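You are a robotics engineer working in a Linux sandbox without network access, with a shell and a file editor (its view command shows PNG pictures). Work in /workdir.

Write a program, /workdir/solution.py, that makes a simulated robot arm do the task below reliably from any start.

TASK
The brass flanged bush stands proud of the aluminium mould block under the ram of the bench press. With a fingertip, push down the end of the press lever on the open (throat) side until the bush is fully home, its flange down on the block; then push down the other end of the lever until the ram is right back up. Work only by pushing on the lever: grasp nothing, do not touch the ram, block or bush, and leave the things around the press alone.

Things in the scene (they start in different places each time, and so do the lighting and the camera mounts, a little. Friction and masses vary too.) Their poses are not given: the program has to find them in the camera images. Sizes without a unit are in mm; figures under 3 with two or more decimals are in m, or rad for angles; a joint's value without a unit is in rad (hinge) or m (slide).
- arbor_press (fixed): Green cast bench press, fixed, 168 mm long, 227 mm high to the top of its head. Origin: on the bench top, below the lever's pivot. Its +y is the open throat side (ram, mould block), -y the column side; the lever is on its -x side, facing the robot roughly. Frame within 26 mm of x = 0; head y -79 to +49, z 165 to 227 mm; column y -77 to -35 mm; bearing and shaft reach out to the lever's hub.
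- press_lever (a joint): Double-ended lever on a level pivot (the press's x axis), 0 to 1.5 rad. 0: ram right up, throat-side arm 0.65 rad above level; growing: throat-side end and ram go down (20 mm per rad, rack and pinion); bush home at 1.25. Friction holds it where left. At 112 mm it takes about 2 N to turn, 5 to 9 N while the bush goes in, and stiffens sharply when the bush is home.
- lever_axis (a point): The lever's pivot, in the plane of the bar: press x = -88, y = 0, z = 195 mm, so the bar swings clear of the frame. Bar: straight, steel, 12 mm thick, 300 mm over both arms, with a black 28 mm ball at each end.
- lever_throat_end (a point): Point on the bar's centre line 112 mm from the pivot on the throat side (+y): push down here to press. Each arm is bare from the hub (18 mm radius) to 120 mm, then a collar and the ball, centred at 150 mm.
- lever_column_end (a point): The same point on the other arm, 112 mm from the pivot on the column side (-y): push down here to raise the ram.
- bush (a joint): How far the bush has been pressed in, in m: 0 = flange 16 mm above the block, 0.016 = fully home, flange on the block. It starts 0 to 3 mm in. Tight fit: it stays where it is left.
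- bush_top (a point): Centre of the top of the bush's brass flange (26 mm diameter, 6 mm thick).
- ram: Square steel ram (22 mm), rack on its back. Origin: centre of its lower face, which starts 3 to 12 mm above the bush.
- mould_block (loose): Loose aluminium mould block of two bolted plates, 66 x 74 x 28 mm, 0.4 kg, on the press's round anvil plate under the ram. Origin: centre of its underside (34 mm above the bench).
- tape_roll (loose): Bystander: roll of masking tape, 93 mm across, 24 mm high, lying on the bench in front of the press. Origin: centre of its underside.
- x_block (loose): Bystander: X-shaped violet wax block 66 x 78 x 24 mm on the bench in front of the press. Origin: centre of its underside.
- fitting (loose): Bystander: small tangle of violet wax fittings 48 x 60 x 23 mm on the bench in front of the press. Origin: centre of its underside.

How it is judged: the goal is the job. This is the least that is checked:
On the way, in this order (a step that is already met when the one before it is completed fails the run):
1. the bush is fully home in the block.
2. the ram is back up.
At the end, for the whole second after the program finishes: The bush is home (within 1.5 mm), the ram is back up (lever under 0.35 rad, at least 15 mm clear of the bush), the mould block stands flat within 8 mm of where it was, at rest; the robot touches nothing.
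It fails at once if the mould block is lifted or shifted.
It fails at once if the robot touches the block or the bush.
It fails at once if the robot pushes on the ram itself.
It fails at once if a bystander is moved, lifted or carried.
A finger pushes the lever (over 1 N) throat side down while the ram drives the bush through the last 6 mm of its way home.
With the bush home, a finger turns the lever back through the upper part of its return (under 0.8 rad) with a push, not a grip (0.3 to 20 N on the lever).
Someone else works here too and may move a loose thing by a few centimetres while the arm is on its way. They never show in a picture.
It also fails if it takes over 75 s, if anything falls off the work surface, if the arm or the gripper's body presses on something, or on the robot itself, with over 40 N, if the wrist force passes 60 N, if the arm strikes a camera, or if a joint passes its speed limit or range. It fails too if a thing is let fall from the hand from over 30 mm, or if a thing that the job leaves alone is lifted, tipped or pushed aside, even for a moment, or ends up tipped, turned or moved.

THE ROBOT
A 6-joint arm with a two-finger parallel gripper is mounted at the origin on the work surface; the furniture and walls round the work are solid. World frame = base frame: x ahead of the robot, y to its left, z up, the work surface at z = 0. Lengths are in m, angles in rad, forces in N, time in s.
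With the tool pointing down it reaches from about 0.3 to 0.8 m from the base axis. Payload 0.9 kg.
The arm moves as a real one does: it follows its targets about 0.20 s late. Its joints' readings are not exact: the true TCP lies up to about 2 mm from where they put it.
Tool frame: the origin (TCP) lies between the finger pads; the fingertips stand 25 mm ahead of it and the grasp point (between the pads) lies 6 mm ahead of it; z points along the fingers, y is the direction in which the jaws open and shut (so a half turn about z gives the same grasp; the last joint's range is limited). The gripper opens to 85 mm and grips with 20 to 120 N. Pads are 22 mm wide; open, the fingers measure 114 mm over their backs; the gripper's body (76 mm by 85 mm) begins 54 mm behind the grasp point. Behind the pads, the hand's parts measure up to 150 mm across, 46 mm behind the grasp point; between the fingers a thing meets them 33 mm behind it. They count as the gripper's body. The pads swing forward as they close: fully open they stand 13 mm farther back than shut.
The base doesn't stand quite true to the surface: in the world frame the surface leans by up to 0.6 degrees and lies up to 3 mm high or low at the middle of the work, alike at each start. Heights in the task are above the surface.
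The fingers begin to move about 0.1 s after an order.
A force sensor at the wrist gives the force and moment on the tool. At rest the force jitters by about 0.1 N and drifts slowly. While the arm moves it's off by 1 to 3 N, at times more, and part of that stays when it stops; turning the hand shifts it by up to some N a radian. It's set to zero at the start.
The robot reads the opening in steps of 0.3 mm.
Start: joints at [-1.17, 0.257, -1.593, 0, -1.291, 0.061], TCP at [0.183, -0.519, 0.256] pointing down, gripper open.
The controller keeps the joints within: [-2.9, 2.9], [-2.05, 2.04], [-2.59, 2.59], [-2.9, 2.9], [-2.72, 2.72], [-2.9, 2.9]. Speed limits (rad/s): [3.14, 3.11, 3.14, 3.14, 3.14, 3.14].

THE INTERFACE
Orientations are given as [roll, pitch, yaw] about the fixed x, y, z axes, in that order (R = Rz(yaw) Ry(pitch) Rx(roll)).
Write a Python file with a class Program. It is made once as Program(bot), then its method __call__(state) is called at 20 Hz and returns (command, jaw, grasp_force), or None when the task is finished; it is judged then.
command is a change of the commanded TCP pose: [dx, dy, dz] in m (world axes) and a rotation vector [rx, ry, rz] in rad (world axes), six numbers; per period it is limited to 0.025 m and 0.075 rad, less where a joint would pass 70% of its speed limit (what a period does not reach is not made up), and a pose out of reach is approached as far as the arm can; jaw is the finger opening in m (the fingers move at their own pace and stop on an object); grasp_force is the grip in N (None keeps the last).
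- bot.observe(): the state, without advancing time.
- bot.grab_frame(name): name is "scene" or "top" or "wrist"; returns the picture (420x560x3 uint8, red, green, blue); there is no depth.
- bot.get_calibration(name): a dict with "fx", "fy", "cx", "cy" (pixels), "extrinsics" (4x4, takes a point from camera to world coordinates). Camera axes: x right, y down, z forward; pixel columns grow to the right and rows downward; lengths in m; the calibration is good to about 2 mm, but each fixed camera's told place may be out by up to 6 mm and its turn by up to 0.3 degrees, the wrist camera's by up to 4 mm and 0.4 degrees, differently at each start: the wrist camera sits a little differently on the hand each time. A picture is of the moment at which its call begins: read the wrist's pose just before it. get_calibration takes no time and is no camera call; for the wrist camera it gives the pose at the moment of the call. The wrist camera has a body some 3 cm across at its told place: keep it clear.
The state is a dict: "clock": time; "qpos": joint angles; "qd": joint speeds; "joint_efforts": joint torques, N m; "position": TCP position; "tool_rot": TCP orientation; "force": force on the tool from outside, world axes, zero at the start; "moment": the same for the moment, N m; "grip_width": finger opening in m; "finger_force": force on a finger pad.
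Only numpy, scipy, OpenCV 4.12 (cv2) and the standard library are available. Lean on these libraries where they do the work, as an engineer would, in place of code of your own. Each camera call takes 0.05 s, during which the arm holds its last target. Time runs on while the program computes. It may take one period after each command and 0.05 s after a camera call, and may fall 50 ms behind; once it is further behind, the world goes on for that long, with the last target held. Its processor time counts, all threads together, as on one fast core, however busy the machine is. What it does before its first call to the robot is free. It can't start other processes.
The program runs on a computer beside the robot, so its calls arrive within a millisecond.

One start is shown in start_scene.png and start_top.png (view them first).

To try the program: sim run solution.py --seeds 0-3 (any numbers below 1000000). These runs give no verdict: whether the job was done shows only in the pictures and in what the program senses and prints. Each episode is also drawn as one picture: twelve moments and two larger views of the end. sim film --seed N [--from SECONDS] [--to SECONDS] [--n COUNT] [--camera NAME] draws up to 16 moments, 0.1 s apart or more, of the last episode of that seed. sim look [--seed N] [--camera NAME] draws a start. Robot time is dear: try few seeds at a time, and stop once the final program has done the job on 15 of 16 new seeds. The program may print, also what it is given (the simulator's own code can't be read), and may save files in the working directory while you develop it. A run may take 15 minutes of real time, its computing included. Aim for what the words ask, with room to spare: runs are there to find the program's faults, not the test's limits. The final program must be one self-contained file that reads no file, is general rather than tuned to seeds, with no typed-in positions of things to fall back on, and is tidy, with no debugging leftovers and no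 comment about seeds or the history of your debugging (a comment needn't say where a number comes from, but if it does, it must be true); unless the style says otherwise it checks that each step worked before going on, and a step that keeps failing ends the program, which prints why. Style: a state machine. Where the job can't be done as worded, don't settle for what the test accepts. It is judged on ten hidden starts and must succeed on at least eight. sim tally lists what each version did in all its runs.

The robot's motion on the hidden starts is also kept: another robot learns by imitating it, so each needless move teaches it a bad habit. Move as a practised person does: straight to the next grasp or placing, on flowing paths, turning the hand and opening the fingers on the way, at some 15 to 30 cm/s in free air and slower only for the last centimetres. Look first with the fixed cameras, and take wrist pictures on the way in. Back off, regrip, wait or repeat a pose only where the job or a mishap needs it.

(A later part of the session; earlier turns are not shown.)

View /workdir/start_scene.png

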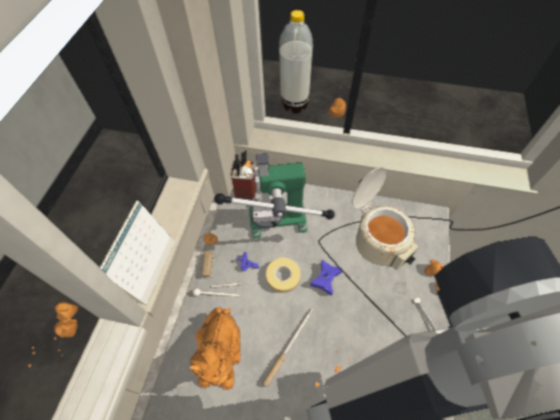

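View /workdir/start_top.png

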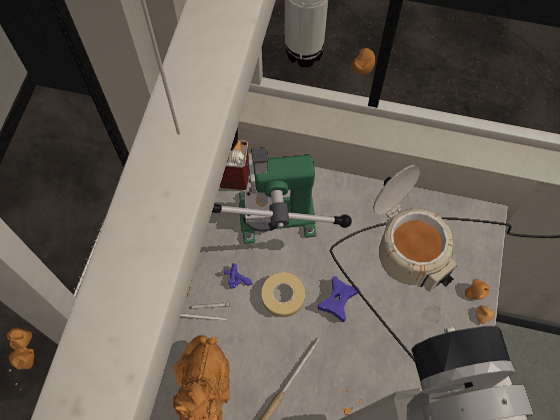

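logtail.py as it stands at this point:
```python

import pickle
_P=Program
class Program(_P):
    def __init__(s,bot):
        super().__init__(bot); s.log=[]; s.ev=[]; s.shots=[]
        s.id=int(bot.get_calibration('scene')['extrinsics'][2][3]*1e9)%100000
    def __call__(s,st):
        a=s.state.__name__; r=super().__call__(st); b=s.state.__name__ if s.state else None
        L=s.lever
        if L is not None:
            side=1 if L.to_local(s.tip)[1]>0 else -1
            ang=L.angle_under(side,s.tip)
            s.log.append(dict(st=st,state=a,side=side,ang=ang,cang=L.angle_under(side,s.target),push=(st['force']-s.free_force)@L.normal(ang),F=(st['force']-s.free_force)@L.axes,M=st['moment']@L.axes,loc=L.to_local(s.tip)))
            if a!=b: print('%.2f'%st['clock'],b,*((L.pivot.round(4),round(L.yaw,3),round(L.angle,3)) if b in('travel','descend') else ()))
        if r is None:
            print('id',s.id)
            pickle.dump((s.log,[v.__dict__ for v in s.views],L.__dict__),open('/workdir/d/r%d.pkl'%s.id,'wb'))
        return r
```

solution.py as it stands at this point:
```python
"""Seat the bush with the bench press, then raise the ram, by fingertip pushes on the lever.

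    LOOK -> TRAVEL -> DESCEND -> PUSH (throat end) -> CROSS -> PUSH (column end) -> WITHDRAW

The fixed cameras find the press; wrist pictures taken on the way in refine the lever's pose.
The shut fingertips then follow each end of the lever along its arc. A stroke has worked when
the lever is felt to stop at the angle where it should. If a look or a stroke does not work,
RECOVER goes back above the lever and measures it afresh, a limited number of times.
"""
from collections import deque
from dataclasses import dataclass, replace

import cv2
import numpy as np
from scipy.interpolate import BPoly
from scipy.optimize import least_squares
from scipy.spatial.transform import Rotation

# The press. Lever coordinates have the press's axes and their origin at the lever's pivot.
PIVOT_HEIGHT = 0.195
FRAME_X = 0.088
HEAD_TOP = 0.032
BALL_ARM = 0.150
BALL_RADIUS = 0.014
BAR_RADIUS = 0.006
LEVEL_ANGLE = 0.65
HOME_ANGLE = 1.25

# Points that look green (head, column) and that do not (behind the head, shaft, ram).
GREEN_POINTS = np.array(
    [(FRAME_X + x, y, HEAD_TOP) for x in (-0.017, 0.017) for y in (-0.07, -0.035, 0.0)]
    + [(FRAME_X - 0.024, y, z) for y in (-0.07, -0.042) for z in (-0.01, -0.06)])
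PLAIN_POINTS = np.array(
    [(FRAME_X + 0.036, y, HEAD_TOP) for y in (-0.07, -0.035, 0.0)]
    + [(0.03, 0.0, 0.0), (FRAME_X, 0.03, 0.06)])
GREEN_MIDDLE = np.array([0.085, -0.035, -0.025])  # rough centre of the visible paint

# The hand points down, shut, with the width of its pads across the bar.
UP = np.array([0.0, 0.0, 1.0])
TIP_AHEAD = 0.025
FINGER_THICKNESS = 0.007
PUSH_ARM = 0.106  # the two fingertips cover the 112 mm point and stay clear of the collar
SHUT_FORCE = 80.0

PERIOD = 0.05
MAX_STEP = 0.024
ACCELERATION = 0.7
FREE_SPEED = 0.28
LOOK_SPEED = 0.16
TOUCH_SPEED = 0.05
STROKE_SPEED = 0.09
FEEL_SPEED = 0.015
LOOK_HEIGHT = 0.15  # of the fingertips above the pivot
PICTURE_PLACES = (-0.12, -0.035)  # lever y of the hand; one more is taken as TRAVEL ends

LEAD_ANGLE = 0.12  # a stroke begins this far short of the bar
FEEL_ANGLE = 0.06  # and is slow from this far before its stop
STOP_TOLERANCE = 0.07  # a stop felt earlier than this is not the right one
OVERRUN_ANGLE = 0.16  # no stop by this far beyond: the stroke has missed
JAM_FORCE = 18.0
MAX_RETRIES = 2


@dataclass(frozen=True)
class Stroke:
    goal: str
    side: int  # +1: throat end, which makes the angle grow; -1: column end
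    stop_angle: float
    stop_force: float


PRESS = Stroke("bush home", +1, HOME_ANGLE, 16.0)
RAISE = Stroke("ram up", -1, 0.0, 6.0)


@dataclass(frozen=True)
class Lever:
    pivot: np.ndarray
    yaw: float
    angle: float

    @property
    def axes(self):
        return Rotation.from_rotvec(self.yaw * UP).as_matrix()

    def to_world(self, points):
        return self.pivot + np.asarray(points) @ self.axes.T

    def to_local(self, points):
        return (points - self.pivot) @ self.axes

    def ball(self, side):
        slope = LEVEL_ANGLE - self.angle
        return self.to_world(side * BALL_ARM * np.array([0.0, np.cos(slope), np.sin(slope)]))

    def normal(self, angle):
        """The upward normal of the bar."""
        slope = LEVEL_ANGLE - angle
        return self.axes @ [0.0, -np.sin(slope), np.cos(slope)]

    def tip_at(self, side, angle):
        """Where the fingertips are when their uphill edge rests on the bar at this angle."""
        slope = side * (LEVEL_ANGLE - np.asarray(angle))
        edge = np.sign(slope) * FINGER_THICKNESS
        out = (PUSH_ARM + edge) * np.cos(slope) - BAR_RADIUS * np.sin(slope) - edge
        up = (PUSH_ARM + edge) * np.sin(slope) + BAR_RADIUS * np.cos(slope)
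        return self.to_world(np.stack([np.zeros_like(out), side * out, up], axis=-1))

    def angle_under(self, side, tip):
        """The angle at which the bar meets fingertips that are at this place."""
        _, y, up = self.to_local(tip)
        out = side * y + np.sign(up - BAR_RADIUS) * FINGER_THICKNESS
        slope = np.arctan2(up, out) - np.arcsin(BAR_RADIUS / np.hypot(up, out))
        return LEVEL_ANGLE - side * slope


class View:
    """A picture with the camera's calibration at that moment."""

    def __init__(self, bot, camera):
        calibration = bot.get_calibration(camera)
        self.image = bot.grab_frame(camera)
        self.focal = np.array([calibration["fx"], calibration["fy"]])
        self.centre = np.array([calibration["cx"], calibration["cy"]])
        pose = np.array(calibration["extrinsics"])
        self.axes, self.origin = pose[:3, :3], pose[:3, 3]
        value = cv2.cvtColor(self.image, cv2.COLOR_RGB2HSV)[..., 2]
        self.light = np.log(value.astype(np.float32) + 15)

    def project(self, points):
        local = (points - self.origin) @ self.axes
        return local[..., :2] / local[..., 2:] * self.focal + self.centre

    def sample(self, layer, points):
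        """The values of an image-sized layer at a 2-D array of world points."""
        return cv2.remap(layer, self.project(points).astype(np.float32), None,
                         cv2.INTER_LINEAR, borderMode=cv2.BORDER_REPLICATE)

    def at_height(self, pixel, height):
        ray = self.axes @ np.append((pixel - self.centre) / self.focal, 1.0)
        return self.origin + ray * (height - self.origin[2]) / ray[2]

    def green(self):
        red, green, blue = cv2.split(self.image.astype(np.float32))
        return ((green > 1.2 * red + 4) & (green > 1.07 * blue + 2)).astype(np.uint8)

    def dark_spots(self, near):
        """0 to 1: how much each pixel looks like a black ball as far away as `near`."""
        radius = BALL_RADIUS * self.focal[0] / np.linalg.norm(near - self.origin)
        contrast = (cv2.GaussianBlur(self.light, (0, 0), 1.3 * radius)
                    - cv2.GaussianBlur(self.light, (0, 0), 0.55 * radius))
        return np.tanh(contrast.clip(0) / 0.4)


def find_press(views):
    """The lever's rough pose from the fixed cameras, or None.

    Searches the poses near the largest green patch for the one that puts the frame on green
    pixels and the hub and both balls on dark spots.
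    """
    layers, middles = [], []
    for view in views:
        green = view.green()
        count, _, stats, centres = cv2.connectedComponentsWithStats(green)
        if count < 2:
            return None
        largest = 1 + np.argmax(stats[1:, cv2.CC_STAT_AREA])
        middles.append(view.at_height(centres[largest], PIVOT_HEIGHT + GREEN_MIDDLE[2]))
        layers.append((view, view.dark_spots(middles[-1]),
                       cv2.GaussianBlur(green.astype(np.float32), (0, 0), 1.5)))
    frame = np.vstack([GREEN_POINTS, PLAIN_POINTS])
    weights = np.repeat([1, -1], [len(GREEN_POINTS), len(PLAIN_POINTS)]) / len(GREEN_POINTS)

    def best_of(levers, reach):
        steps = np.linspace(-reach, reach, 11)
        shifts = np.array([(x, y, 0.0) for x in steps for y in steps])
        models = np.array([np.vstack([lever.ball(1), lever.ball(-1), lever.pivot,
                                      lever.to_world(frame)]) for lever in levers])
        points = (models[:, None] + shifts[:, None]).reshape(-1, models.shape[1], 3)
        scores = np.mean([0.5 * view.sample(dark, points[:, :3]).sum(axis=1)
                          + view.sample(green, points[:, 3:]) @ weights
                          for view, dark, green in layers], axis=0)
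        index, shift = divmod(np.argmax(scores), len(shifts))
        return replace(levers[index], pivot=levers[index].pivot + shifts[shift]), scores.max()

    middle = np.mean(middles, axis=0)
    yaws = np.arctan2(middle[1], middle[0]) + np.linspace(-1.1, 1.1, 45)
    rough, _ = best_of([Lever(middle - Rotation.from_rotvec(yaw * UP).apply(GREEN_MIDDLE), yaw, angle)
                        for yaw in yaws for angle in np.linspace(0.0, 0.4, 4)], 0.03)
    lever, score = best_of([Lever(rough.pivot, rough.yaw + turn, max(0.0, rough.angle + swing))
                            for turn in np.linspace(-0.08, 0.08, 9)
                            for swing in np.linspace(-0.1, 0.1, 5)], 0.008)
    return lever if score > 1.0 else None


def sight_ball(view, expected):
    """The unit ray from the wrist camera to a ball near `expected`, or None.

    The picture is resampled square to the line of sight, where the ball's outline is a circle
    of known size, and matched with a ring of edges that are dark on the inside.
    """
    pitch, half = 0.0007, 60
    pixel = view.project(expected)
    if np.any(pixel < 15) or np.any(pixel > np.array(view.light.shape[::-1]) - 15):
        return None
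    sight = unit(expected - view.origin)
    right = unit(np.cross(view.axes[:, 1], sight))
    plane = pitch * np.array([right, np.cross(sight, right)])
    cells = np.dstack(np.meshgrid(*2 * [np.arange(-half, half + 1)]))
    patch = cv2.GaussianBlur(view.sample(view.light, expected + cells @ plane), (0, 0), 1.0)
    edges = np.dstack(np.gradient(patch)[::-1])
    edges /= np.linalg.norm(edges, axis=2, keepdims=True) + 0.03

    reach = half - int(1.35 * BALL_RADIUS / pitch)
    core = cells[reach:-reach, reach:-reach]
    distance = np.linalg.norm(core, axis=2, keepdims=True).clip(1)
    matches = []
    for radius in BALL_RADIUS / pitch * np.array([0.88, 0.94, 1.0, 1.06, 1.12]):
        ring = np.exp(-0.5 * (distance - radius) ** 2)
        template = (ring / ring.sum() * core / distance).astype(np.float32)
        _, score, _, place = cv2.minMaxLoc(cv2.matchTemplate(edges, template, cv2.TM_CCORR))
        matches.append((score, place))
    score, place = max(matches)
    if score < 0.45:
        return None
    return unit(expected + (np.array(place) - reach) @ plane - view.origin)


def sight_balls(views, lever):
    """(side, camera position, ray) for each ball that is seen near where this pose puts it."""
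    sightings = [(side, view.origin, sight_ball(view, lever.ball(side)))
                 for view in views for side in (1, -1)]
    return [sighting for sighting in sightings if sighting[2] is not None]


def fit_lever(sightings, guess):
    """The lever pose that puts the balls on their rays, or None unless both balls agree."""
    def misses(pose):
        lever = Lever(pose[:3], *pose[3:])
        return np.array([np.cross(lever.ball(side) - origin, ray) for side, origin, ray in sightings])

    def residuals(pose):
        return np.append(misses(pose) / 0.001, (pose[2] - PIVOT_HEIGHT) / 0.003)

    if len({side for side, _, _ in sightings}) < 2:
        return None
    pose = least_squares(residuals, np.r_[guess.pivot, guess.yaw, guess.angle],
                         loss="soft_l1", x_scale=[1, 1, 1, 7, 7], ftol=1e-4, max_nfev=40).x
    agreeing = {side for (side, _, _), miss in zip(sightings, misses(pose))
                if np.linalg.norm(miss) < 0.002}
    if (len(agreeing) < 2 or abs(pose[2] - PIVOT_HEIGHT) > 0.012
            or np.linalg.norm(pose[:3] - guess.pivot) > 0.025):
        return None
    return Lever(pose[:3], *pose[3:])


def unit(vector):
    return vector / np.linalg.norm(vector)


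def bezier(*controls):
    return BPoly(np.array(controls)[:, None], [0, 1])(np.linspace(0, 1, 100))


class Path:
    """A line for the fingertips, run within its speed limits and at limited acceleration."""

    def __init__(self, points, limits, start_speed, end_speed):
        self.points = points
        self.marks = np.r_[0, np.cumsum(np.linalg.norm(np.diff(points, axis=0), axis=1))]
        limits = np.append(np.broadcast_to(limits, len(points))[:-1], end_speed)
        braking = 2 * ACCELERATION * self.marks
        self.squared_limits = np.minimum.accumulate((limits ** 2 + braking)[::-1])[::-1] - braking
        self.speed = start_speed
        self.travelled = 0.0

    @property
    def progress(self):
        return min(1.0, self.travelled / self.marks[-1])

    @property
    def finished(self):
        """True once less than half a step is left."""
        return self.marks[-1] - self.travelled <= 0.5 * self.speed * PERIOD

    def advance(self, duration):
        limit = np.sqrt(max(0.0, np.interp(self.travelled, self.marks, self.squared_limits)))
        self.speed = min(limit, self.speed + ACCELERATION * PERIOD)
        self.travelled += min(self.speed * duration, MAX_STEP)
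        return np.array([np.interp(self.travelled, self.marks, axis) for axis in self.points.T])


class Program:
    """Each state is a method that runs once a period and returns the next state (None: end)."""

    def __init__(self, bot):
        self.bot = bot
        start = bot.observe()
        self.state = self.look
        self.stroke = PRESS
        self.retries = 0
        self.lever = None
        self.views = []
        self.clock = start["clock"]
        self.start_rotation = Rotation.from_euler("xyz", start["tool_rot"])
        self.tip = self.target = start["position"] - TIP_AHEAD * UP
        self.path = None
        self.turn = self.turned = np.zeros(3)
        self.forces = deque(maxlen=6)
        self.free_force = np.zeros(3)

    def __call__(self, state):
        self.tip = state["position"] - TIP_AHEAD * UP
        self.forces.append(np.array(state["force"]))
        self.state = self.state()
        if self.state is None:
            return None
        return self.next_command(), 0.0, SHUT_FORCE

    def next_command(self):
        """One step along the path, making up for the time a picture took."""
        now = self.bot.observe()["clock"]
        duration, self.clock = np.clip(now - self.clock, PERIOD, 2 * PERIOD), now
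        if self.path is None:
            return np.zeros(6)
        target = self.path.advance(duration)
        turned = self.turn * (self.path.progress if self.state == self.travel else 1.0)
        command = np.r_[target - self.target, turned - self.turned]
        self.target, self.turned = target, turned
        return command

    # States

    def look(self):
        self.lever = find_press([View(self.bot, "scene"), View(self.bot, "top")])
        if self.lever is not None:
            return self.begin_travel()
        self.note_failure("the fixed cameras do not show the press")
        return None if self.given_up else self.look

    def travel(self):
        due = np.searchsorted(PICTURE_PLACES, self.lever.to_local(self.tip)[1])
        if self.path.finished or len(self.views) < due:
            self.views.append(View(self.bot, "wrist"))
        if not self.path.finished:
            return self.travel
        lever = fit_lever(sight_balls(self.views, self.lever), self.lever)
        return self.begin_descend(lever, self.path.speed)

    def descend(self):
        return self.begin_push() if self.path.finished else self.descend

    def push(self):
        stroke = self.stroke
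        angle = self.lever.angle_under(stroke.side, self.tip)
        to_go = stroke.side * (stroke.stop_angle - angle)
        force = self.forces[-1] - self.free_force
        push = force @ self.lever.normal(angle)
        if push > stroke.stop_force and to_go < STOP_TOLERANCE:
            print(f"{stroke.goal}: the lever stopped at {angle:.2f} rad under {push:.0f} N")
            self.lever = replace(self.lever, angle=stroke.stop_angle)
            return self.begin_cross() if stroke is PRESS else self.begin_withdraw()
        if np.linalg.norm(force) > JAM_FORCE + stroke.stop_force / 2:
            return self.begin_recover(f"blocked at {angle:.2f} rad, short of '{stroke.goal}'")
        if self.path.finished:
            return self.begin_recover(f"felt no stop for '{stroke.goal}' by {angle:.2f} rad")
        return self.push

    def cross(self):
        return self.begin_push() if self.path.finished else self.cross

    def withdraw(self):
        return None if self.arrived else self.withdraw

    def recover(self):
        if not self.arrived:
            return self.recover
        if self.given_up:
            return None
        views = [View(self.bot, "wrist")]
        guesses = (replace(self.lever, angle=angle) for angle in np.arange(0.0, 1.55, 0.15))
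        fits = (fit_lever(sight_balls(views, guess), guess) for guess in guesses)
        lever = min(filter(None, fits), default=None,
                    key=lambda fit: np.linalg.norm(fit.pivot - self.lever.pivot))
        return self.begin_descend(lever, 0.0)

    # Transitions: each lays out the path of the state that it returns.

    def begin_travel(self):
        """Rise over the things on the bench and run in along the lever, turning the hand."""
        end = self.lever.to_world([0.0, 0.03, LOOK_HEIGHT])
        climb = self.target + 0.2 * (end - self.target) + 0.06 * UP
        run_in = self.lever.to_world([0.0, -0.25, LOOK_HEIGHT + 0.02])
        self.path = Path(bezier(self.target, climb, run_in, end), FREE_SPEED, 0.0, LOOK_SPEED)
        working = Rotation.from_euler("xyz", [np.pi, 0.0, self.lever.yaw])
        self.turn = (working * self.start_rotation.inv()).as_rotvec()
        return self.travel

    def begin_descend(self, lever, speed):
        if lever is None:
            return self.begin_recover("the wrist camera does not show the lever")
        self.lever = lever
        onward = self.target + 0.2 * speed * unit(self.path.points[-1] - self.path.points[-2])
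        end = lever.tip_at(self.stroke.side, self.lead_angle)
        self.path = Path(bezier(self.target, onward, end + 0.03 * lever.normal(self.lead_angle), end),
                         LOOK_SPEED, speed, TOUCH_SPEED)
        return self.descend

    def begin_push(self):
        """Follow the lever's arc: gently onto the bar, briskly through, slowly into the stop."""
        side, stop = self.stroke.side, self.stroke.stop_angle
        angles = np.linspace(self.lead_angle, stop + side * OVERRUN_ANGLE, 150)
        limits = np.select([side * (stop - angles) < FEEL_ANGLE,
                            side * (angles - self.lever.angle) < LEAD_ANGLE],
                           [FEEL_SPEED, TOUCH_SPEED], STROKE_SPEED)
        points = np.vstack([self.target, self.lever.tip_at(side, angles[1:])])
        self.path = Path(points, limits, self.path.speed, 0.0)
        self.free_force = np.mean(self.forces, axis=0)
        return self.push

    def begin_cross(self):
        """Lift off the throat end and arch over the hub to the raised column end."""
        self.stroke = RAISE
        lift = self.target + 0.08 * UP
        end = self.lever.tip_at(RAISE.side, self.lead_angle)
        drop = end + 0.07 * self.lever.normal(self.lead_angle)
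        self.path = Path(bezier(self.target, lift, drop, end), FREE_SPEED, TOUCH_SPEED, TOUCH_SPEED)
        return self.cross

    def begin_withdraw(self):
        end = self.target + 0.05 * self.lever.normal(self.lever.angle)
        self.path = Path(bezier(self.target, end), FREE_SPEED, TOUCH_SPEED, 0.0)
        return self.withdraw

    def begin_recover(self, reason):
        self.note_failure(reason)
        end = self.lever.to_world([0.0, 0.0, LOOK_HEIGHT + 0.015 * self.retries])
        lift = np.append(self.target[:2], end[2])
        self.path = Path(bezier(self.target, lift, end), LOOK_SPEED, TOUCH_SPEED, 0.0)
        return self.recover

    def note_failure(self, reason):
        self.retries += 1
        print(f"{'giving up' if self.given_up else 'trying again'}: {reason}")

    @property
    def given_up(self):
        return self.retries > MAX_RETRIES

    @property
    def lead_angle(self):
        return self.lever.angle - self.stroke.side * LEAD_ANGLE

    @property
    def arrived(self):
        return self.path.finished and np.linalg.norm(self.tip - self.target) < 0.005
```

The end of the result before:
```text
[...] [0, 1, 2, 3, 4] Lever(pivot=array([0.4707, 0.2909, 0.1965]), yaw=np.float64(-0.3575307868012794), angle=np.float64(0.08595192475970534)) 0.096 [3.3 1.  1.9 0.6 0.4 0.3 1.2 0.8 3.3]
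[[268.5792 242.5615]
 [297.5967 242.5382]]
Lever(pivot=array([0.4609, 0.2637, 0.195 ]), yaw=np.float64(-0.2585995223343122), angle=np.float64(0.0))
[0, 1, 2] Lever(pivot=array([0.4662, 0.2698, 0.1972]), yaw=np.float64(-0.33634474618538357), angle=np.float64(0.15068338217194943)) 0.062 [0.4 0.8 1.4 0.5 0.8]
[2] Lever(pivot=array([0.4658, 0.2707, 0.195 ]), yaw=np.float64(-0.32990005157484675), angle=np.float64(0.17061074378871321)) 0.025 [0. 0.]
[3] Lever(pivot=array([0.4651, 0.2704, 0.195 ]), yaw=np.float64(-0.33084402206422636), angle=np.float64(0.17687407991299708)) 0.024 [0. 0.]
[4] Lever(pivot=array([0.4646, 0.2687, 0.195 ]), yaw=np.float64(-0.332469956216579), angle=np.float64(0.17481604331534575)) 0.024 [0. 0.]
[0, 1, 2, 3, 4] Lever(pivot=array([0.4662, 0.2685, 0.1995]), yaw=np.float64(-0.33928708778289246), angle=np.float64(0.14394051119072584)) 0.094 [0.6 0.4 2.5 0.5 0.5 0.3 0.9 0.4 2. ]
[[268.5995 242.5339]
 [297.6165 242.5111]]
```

```bash
cd /workdir; cat > t4.py <<'E'
from solution import *
import pickle,glob,time
np.set_printoptions(precision=4,suppress=True,linewidth=200)
class B:
    def __init__(s,c,i): s.c,s.i=c,i
    def get_calibration(s,n): return s.c
    def grab_frame(s,n): return s.i
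tiles=[]
for f in sorted(glob.glob('d/f*.pkl')):
    e,out,log=pickle.load(open(f,'rb')); V=[View(B(c,i),'') for _,c,i in out]; g=Lever(*e)
    g=fit_lever(sight_balls(V,g),g)
    O=[(v,s,v.project(v.origin+r)) for v in V for s in(1,-1) if (r:=sight_ball(v,g.ball(s))) is not None]
    row=[]
    for v,s,p in O:
        print(s,p,p-v.project(g.ball(s)))
        t=cv2.resize(cv2.getRectSubPix(v.image,(61,61),tuple(p.tolist())),None,fx=3,fy=3)[...,::-1].copy(); cv2.circle(t,(91,91),int(3*.014*v.focal[0]/((g.ball(s)-v.origin)@v.axes[:,2])),(0,0,255)); row.append(t)
    tiles.append(np.hstack(row[:9]))
    for use in([0,0],[1,0],[0,1],[1,1]):
        def res(x):
            L=Lever(x[:3],x[3],x[4]); r=[]
            for v,s,p in O:
                n=(v.project(L.ball(s))-v.centre)/v.focal; n=n*(1+use[0]*x[5]*(n@n)+use[1]*x[6]); r+=list(n*v.focal+v.centre-p)
            return np.r_[r,(x[2]-.195)/.005,x[5:]*1e-3]
        r=least_squares(res,np.r_[g.pivot,g.yaw,g.angle,0,0]); print(use,r.x,np.std(r.fun))
cv2.imwrite('d/o.png',np.vstack(tiles))
E
python3 t4.py
```

View /workdir/d/o.png

```text
-1 [287.916  176.3065] [-2.3327  0.0103]
1 [ 47.4502 211.847 ] [ 0.     -0.9705]
-1 [348.3065 168.1356] [-1.8067  0.0458]
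1 [ 94.9313 199.2583] [ 1.1327 -0.9817]
-1 [379.9442 167.7299] [-0.6205  0.0211]
1 [152.0136 189.8666] [-0.  0.]
-1 [417.6448 170.8157] [1.2934 0.5431]
1 [189.5166 190.8076] [1.0636 1.0407]
-1 [441.4948 175.2307] [2.6788 0.4975]
[0, 0] [ 0.4707  0.2904  0.1971 -0.3595  0.0822  0.      0.    ] 1.0415488548469651
[1, 0] [ 0.4695  0.2917  0.1912 -0.3553  0.0956  0.0538  0.    ] 0.9721469652694774
[0, 1] [ 0.4684  0.2916  0.1891 -0.3641  0.0724  0.      0.0354] 0.9657142331662623
[1, 1] [ 0.4687  0.2917  0.1892 -0.3606  0.0817  0.025   0.0229] 0.9603995197617825
-1 [289.2319 181.9534] [-0.5971  0.0021]
1 [ 56.661  216.9462] [ 0. -0.]
-1 [360.0648 173.2369] [-1.866   0.0461]
1 [102.2023 204.9809] [ 0. -0.]
-1 [393.3724 173.6221] [ 0. -0.]
1 [146.3349 197.1127] [-0.  0.]
-1 [422.5993 176.7121] [0.6659 0.5844]
1 [184.2684 197.459 ] [0.     1.0016]
-1 [448.4919 181.7628] [2.0739 0.548 ]
[0, 0] [ 0.4661  0.2685  0.1996 -0.3388  0.1459  0.      0.    ] 0.6989609355929121
[1, 0] [ 0.4646  0.2702  0.1931 -0.3339  0.1614  0.0623  0.    ] 0.5529678541643134
[0, 1] [ 0.4642  0.2694  0.1932 -0.3421  0.1376  0.      0.0275] 0.6323819570537976
[1, 1] [ 0.4649  0.2702  0.1939 -0.3323  0.166   0.0704 -0.0071] 0.5506872434917683
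```

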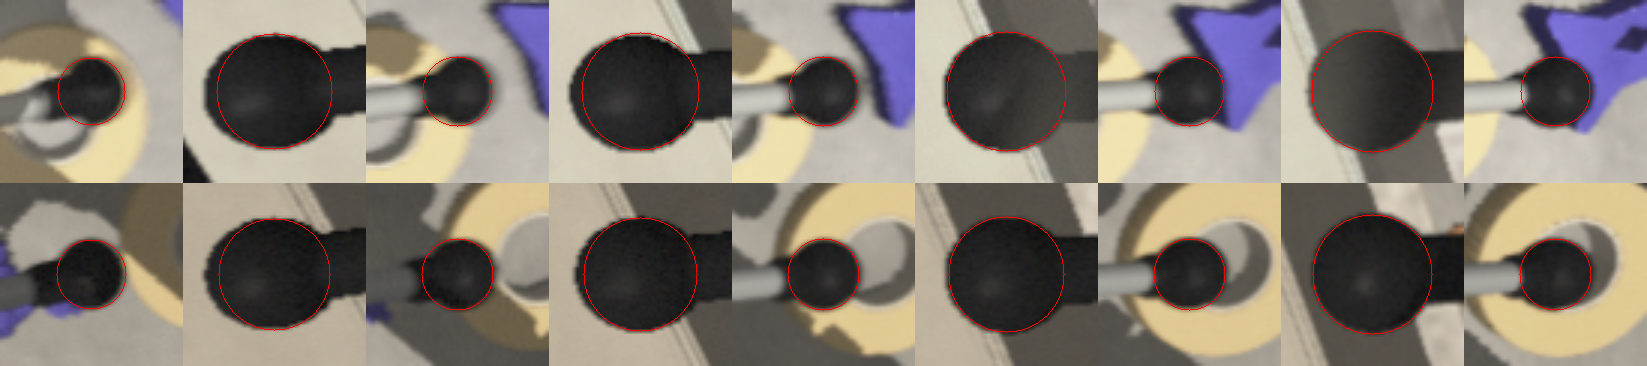

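```bash
cd /workdir; python3 - <<'E'
s=open('solution.py').read()
def rep(a,b):
    global s
    assert s.count(a)==1,a
    s=s.replace(a,b)
rep("BALL_RADIUS = 0.014\n","BALL_RADIUS = 0.014\nKNOB_ARM = 0.146  # middle of a ball and its collar, which look like one spot from afar\n")
rep("def ball(self, side):","def ball(self, side, arm=BALL_ARM):")
rep("side * BALL_ARM * np","side * arm * np")
rep("""np.vstack([lever.ball(1), lever.ball(-1), lever.pivot,
                                      lever.to_world(frame)])""","""np.vstack([lever.ball(1, KNOB_ARM), lever.ball(-1, KNOB_ARM),
                                      lever.pivot, lever.to_world(frame)])""")
rep("pitch, half = 0.0007, 60","pitch, half = 0.0008, 62")
rep("def sight_balls(views, lever):","def sight_balls(view, lever):")
rep("""    sightings = [(side, view.origin, sight_ball(view, lever.ball(side)))
                 for view in views for side in (1, -1)]
    return [sighting for sighting in sightings if sighting[2] is not None]""","""    rays = {side: sight_ball(view, lever.ball(side)) for side in (1, -1)}
    return [(side, view.origin, ray) for side, ray in rays.items() if ray is not None]""")
rep("        self.views = []\n","        self.pictures = 0\n        self.sightings = []\n")
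rep("""len(self.views) < due:
            self.views.append(View(self.bot, "wrist"))""","""self.pictures < due:
            self.pictures += 1
            self.sightings += sight_balls(View(self.bot, "wrist"), self.lever)""")
rep("""        lever = fit_lever(sight_balls(self.views, self.lever), self.lever)
        return self.begin_descend(lever, self.path.speed)""","""        return self.begin_descend(fit_lever(self.sightings, self.lever), self.path.speed)""")
rep('views = [View(self.bot, "wrist")]','view = View(self.bot, "wrist")')
rep("sight_balls(views, guess)","sight_balls(view, guess)")
rep("norm(miss) < 0.002","norm(miss) < 0.003")
open('solution.py','w').write(s)
s=open('logtail.py').read()
rep("[v.__dict__ for v in s.views]","_VS")
s+='''
_VS=[]
_V=View
class View(_V):
    def __init__(s,b,c):
        super().__init__(b,c); _VS.append(s.__dict__)
'''
open('logtail.py','w').write(s)
E
cat > show.py <<'E'
import pickle,sys,numpy as np
np.set_printoptions(precision=2,suppress=True,linewidth=200)
log,_,_=pickle.load(open('d/r%s.pkl'%sys.argv[1],'rb'))
for i,l in enumerate(log):
    near=any(m['state']!=l['state'] for m in log[max(0,i-8):i+8])
    if l['state'] not in('look','travel') and (near or i%2): print('%.2f %s a%.3f c%.3f p%.1f'%(l['st']['clock'],l['state'][:4],l['ang'],l['cang'],l['push']),l['F'].round(1),l['M'],(l['loc']*1e3).round(0),'%.1f %.1f'%(l['st']['grip_width']*1e3,l['st']['finger_force']))
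E
cat solution.py logtail.py > dev.py; sim run dev.py --seeds 18-18; python3 show.py 46381
```

```text
seed 18: ran (12.35 s, 0.05 s of it while the program computed)
  peaks (forces smoothed over 0.04 s; joint_speed as a share of its limit): {'wrist_N': 22.25, 'joint_speed': 0.25}
  printed:
    0.00 travel [0.4633 0.2648 0.195 ] -0.295 0.05
    3.55 descend [0.4664 0.2715 0.1958] -0.334 0.166
    4.20 push
    bush home: the lever stopped at 1.29 rad under 16 N
    7.00 cross
    8.10 push
    ram up: the lever stopped at 0.00 rad under 11 N
    10.50 withdraw
    11.05 None
    id 46281
seed 18 drawn, picture: /workdir/pics/film_27_18.png
1 run
Traceback (most recent call last):
  File "/workdir/show.py", line 3, in <module>
    log,_,_=pickle.load(open('d/r%s.pkl'%sys.argv[1],'rb'))
                        ~~~~^^^^^^^^^^^^^^^^^^^^^^^^^^^^^^
FileNotFoundError: [Errno 2] No such file or directory: 'd/r46381.pkl'
```

```bash
cd /workdir; python3 show.py 46281
```

View /workdir/pics/film_27_18.png

```text
3.65 desc a-0.787 c-0.529 p0.4 [ 0.4 -0.4  0.1] [0.03 0.01 0.02] [ -3.   7. 152.] 0.0 0.0
3.70 desc a-0.745 c-0.479 p1.5 [-0.  -1.6 -0.5] [-0.04  0.01  0.02] [ -3.  14. 151.] 0.0 0.0
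3.75 desc a-0.697 c-0.430 p1.6 [ 0.2 -1.5  0.4] [-0.01  0.01  0.02] [ -3.  21. 150.] 0.0 0.0
3.80 desc a-0.647 c-0.381 p1.8 [-0.2 -1.8  0.3] [-0.02  0.02  0.02] [ -3.  28. 148.] 0.0 0.0
3.85 desc a-0.591 c-0.330 p0.8 [-0.4 -0.4  1.5] [ 0.01 -0.    0.02] [ -3.  36. 144.] 0.0 0.0
3.90 desc a-0.535 c-0.277 p0.9 [-0.1 -0.8  0.4] [ 0.03 -0.    0.01] [ -3.  42. 138.] 0.0 0.0
3.95 desc a-0.481 c-0.222 p0.9 [-0.1 -1.2 -0.5] [0.03 0.   0.01] [ -2.  48. 131.] 0.0 0.0
4.00 desc a-0.428 c-0.163 p0.5 [ 0.4 -0.8 -0.3] [0.01 0.01 0.01] [ -2.  53. 125.] 0.0 0.0
4.05 desc a-0.376 c-0.101 p0.2 [-0.4 -0.4 -0.2] [0.01 0.01 0.01] [ -1.  58. 119.] 0.0 0.0
4.10 desc a-0.325 c-0.034 p0.0 [0.7 0.4 0.6] [ 0.01 -0.01  0.02] [ -1.  62. 113.] 0.0 0.0
4.15 desc a-0.272 c0.020 p-0.1 [0.4 0.2 0. ] [ 0.   -0.    0.01] [ -0.  66. 107.] 0.0 0.0
4.20 desc a-0.216 c0.042 p-0.2 [ 1.3 -0.1 -0.4] [-0.    0.    0.01] [ 0. 69. 99.] 0.0 0.0
4.25 push a-0.157 c0.064 p0.1 [ 0.5 -0.9 -0.7] [-0.    0.    0.02] [ 0. 73. 92.] 0.0 0.0
4.30 push a-0.098 c0.086 p0.1 [ 0.4 -0.7 -0.5] [0.01 0.   0.01] [ 0. 75. 85.] 0.0 0.0
4.35 push a-0.048 c0.108 p0.5 [ 0.1 -1.1 -0.3] [0.02 0.   0.01] [ 0. 78. 79.] 0.0 0.0
4.40 push a-0.007 c0.130 p0.5 [-0.5 -0.8 -0. ] [0.01 0.   0.02] [ 0. 80. 75.] 0.0 0.0
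4.45 push a0.026 c0.152 p0.1 [-0.2 -0.8 -0.4] [ 0.01 -0.    0.02] [ 0. 82. 71.] 0.0 0.0
4.50 push a0.054 c0.174 p0.8 [ 0.1 -0.3  0.8] [0.01 0.01 0.01] [ 0. 84. 69.] 0.0 0.0
4.55 push a0.079 c0.197 p0.7 [-0.4 -0.5  0.4] [0.01 0.01 0.02] [ 0. 85. 66.] 0.0 0.0
4.60 push a0.103 c0.219 p0.7 [-0.  -0.3  0.7] [ 0.   -0.01  0.01] [ 0. 87. 64.] 0.0 0.0
4.65 push a0.126 c0.241 p0.3 [ 0.2 -0.5  0.1] [0.   0.   0.01] [ 0. 88. 62.] 0.0 0.0
4.75 push a0.171 c0.285 p1.7 [-0.3 -1.5  1.1] [-0.06  0.05  0.02] [ 0. 91. 57.] -0.0 0.7
4.85 push a0.215 c0.349 p2.3 [-0.3 -1.6  1.9] [-0.17  0.06  0.01] [ 0. 93. 53.] -0.0 0.8
4.95 push a0.262 c0.429 p2.4 [-0.3 -1.7  1.8] [-0.18  0.09  0.02] [ 0. 95. 48.] -0.0 0.8
5.05 push a0.323 c0.508 p2.3 [-1.  -1.8  1.8] [-0.15  0.09  0.02] [ 0. 98. 42.] -0.0 0.9
5.15 push a0.397 c0.588 p2.4 [-0.5 -1.3  2.2] [-0.07  0.04  0.02] [  0. 101.  34.] -0.0 1.0
5.25 push a0.475 c0.670 p11.4 [-0.5 -2.4 11.1] [-0.23  0.02  0.01] [  0. 103.  26.] -0.0 6.8
5.35 push a0.544 c0.760 p9.2 [-0.7 -2.9  9. ] [-0.44  0.13  0.02] [  1. 105.  18.] -0.0 4.2
5.45 push a0.621 c0.851 p8.7 [-1.5 -2.8  8.7] [-0.41  0.12  0.01] [  1. 106.   9.] -0.0 4.5
5.55 push a0.707 c0.942 p9.6 [-0.6 -2.5  9.8] [-0.36  0.16  0.  ] [  1. 106.   0.] -0.0 4.7
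5.65 push a0.795 c1.033 p9.4 [ 0.5 -2.2  9.8] [-0.39 -0.06  0.01] [  1. 106.  -8.] 0.0 4.8
5.75 push a0.883 c1.123 p9.1 [ 2.3 -3.1 10.1] [-0.51 -0.45  0.01] [  0. 105. -17.] 0.0 4.7
5.85 push a0.970 c1.197 p9.9 [ 3.7 -3.5 11.6] [-0.62 -0.85  0.03] [  0. 103. -26.] 0.0 4.6
5.95 push a1.055 c1.212 p9.4 [ 4.1 -2.1 11.1] [-0.38 -0.86  0.03] [  0. 101. -34.] 0.0 4.6
6.05 push a1.122 c1.228 p8.6 [ 4.1 -0.5  9.9] [-0.16 -0.84  0.04] [  0.  98. -40.] -0.0 4.4
6.15 push a1.158 c1.243 p8.6 [ 3.9 -1.1 10.4] [-0.12 -0.82  0.02] [  0.  97. -43.] -0.0 4.3
6.25 push a1.180 c1.258 p8.4 [ 3.6 -0.5 10. ] [-0.09 -0.8   0.04] [  0.  96. -45.] -0.0 4.3
6.35 push a1.198 c1.273 p8.5 [ 3.6 -0.6 10.3] [-0.07 -0.79  0.03] [  0.  95. -47.] -0.0 4.3
6.45 push a1.215 c1.288 p8.8 [ 3.7 -0.3 10.6] [-0.02 -0.79  0.03] [  0.  95. -48.] -0.0 4.3
6.55 push a1.231 c1.303 p8.5 [ 3.8 -0.3 10.4] [ 0.03 -0.78  0.03] [  0.  94. -50.] -0.0 4.3
6.65 push a1.247 c1.318 p8.5 [ 4.  -0.1 10.4] [ 0.07 -0.78  0.03] [  0.  93. -51.] -0.0 4.3
6.70 push a1.255 c1.326 p8.9 [ 3.7  0.4 10.6] [ 0.08 -0.78  0.04] [  0.  93. -52.] -0.0 4.3
6.75 push a1.263 c1.333 p8.6 [ 3.9  0.4 10.2] [ 0.1  -0.78  0.04] [  0.  92. -53.] -0.0 4.3
6.80 push a1.271 c1.341 p8.7 [ 3.7  0.7 10.2] [ 0.12 -0.79  0.03] [  0.  92. -53.] -0.0 4.3
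6.85 push a1.278 c1.349 p10.2 [ 3.5  0.6 12.1] [ 0.15 -0.76  0.03] [  0.  92. -54.] -0.0 5.2
6.90 push a1.283 c1.356 p12.1 [ 2.9  0.6 14.6] [ 0.15 -0.63  0.03] [  0.  91. -54.] -0.0 6.2
6.95 push a1.288 c1.364 p14.1 [ 2.2  0.4 17.2] [ 0.14 -0.53  0.02] [  0.  91. -55.] -0.0 7.2
7.00 push a1.293 c1.331 p16.0 [ 1.6  0.5 19.7] [ 0.11 -0.43  0.02] [  1.  91. -55.] -0.0 8.2
7.05 cros a1.298 c1.284 p17.8 [ 1.   0.4 22. ] [ 0.09 -0.32  0.02] [  1.  91. -56.] -0.0 9.1
7.10 cros a1.301 c1.221 p19.1 [ 1.   1.3 23. ] [ 0.26 -0.28  0.04] [  1.  91. -56.] -0.0 9.9
7.15 cros a1.299 c1.140 p14.8 [-0.2  2.6 16.7] [ 0.51 -0.1   0.03] [  1.  90. -56.] -0.0 7.6
7.20 cros a1.292 c1.033 p8.3 [1.3 6.4 5.6] [ 1.27 -0.3   0.04] [  0.  90. -55.] -0.0 4.2
7.25 cros a1.283 c0.893 p2.0 [0.4 2.9 0.4] [ 0.72 -0.15  0.04] [ -0.  89. -53.] -0.0 1.3
7.30 cros a1.273 c0.713 p-1.5 [-0.5 -1.5 -0.7] [0.01 0.01 0.02] [ -2.  85. -49.] -0.0 0.0
7.35 cros a1.240 c0.528 p-1.9 [ 0.6 -0.4 -2. ] [0.   0.01 0.01] [ -3.  81. -43.] -0.0 0.0
7.40 cros a1.170 c0.333 p-0.8 [-0.1  0.6 -1.3] [0.02 0.   0.01] [ -3.  78. -34.] 0.0 0.0
7.45 cros a1.062 c0.118 p0.8 [0.2 0.7 0.6] [ 0.03 -0.    0.02] [ -2.  74. -23.] 0.0 0.0
7.55 cros a0.738 c-0.321 p-0.1 [-0.1 -1.7  0.1] [0.02 0.01 0.01] [-1. 63.  1.] 0.0 0.0
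7.65 cros a0.323 c-0.706 p1.0 [0.9 0.2 1.1] [ 0.04 -0.01  0.01] [-0. 50. 26.] 0.0 0.0
7.75 cros a-0.123 c-1.016 p-0.0 [0.5 0.4 0.4] [ 0.02 -0.01  0.01] [ 0. 33. 47.] 0.0 0.0
7.80 cros a-0.343 c-1.153 p-0.3 [0.3 0.5 0.2] [0.02 0.   0.01] [ 0. 23. 57.] 0.0 0.0
7.85 cros a-0.549 c-1.273 p0.2 [ 0.9 -0.1  0.3] [ 0.02 -0.    0.01] [ 1. 12. 66.] 0.0 0.0
7.90 cros a-0.735 c-1.375 p0.2 [ 1.  -0.1  0.2] [ 0.02 -0.    0.01] [ 1.  1. 73.] 0.0 0.0
7.95 cros a1.921 c1.469 p-1.8 [-0.4 -2.   0.4] [0.   0.   0.01] [  1. -11.  80.] 0.0 0.0
8.00 cros a1.806 c1.410 p-0.7 [ 0.8 -1.   0.5] [-0.01 -0.01  0.01] [  1. -23.  84.] 0.0 0.0
8.05 cros a1.706 c1.370 p-0.4 [ 1.3 -1.2  1.3] [-0.02 -0.01  0.02] [  1. -35.  87.] 0.0 0.0
8.10 cros a1.614 c1.348 p0.4 [-0.5  0.3  0.2] [-0.03 -0.    0.01] [  1. -46.  87.] 0.0 0.0
8.15 push a1.535 c1.326 p-0.1 [-1.2 -0.7  0.7] [-0.07  0.02  0.01] [  0. -55.  86.] 0.0 0.0
8.20 push a1.473 c1.304 p-0.2 [-0.8 -0.3  0. ] [-0.04  0.01  0.01] [  0. -62.  83.] 0.0 0.0
8.25 push a1.424 c1.282 p-0.6 [-1.3 -0.7 -0.2] [-0.04 -0.01  0.01] [  0. -67.  81.] 0.0 0.0
8.30 push a1.386 c1.260 p-0.8 [-0.8 -0.4 -0.7] [-0.02  0.    0.02] [  0. -71.  79.] 0.0 0.0
8.35 push a1.354 c1.237 p-0.3 [-0.8 -0.1 -0.3] [-0.02  0.    0.01] [ -0. -74.  77.] 0.0 0.0
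8.40 push a1.327 c1.215 p-0.6 [-0.9 -0.4 -0.5] [-0.01  0.    0.01] [ -0. -76.  75.] 0.0 0.0
8.45 push a1.301 c1.193 p-0.2 [-0.7  0.3 -0.5] [0.   0.01 0.01] [  0. -78.  73.] 0.0 0.0
8.50 push a1.278 c1.171 p-0.7 [-0.3 -0.1 -0.8] [-0.    0.01  0.01] [  0. -80.  71.] 0.0 0.0
8.55 push a1.256 c1.149 p1.6 [-0.6  1.3  1. ] [0.26 0.02 0.01] [  0. -82.  69.] -0.0 1.2
8.65 push a1.219 c1.092 p3.6 [-1.9  2.7  2.5] [0.44 0.18 0.01] [  0. -85.  66.] -0.0 1.8
8.75 push a1.173 c1.013 p3.4 [-1.6  3.   2.2] [0.51 0.16 0.01] [  0. -88.  62.] -0.0 1.8
8.85 push a1.114 c0.933 p3.4 [-1.   3.   2.3] [0.48 0.13 0.01] [  0. -91.  56.] -0.0 1.8
8.95 push a1.042 c0.853 p3.6 [-0.7  2.6  2.8] [0.47 0.08 0.01] [  0. -95.  49.] -0.0 1.9
9.05 push a0.966 c0.774 p3.5 [-1.5  3.3  2.6] [0.52 0.06 0.02] [  0. -98.  41.] -0.0 1.8
9.15 push a0.896 c0.694 p3.4 [-1.3  4.   2.5] [0.69 0.13 0.02] [   0. -101.   33.] -0.0 1.8
9.25 push a0.827 c0.610 p3.7 [-2.2  4.3  3. ] [0.68 0.18 0.02] [   0. -103.   26.] -0.0 1.8
9.35 push a0.744 c0.519 p3.8 [-0.5  2.9  3.5] [0.45 0.01 0.03] [   0. -105.   17.] -0.0 1.9
9.45 push a0.657 c0.428 p3.4 [-0.6  1.6  3.4] [ 0.38 -0.11  0.02] [   0. -106.    7.] -0.0 2.0
9.55 push a0.562 c0.338 p4.3 [0.  1.  4.4] [ 0.22 -0.18  0.01] [   0. -106.   -3.] 0.0 2.1
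9.65 push a0.470 c0.247 p3.9 [-1.3  2.8  4.5] [0.55 0.25 0.02] [   1. -105.  -12.] 0.0 2.0
9.75 push a0.379 c0.156 p3.8 [-2.2  2.   4.5] [0.45 0.25 0.02] [   1. -105.  -21.] 0.0 2.0
9.85 push a0.289 c0.067 p3.6 [-0.9  1.6  4.4] [0.2  0.   0.02] [   1. -102.  -30.] 0.0 2.1
9.95 push a0.198 c0.038 p4.0 [0.6 0.4 4.7] [ 0.01 -0.16  0.01] [  1. -99. -38.] -0.0 2.1
10.05 push a0.117 c0.023 p3.2 [ 1.8 -0.1  3.7] [-0.01 -0.43  0.  ] [  1. -96. -45.] -0.0 1.9
10.15 push a0.068 c0.008 p3.5 [ 2.2 -0.3  3.9] [-0.09 -0.61 -0.  ] [  1. -93. -50.] -0.0 1.8
10.20 push a0.054 c0.000 p3.4 [ 2.8 -1.   3.4] [-0.16 -0.66 -0.01] [  1. -92. -51.] -0.0 1.8
10.25 push a0.043 c-0.007 p3.1 [ 2.9 -1.1  3. ] [-0.22 -0.69 -0.01] [  1. -92. -52.] -0.0 1.9
10.30 push a0.033 c-0.015 p3.2 [ 2.9 -1.4  2.9] [-0.27 -0.74 -0.01] [  1. -91. -52.] -0.0 1.9
10.35 push a0.025 c-0.022 p3.4 [ 3.  -1.7  3. ] [-0.3  -0.77 -0.02] [  1. -91. -53.] -0.0 1.9
10.40 push a0.016 c-0.030 p3.5 [ 3.1 -1.6  3.2] [-0.29 -0.77 -0.01] [  1. -90. -54.] -0.0 1.9
10.45 push a0.008 c-0.038 p3.5 [ 3.3 -1.6  3.2] [-0.28 -0.78 -0.01] [  1. -90. -55.] -0.0 1.9
10.50 push a0.002 c0.005 p10.8 [ 4.2 -3.5 10.8] [-0.67 -0.92 -0.03] [  1. -90. -55.] -0.0 5.7
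10.55 with a-0.001 c0.066 p16.4 [ 3.2 -4.2 17.4] [-0.79 -0.8  -0.03] [  1. -90. -55.] -0.0 8.6
10.60 with a-0.002 c0.142 p17.9 [ 2.8 -4.4 19.1] [-0.83 -0.73 -0.03] [  1. -90. -55.] -0.0 9.2
10.65 with a-0.002 c0.234 p17.2 [ 2.8 -4.4 18.3] [-0.81 -0.74 -0.01] [  1. -90. -55.] -0.0 9.1
10.70 with a0.007 c0.315 p4.1 [ 3.5 -1.   4.4] [-0.27 -0.77 -0.02] [  1. -90. -55.] -0.0 2.6
10.75 with a0.036 c0.376 p-1.7 [-0.5  1.2 -1.3] [0.05 0.01 0.01] [ -1. -92. -53.] -0.0 0.0
10.80 with a0.088 c0.416 p-1.7 [-0.8  0.6 -1.7] [0.02 0.03 0.01] [ -2. -96. -49.] 0.0 0.0
10.85 with a0.160 c0.432 p-1.1 [-0.5  0.9 -0.7] [0.01 0.01 0.02] [  -2. -101.  -43.] 0.0 0.0
10.90 with a0.237 c0.432 p-0.3 [-0.3 -0.2 -0.4] [-0.01  0.    0.01] [  -1. -105.  -36.] 0.0 0.0
10.95 with a0.308 c0.432 p-0.3 [-0.2 -0.1 -0.4] [-0.02 -0.01  0.01] [  -0. -109.  -30.] 0.0 0.0
11.05 with a0.395 c0.432 p-0.1 [-0.3 -0.  -0.1] [-0.03 -0.01 -0.  ] [   0. -114.  -22.] 0.0 0.0
```

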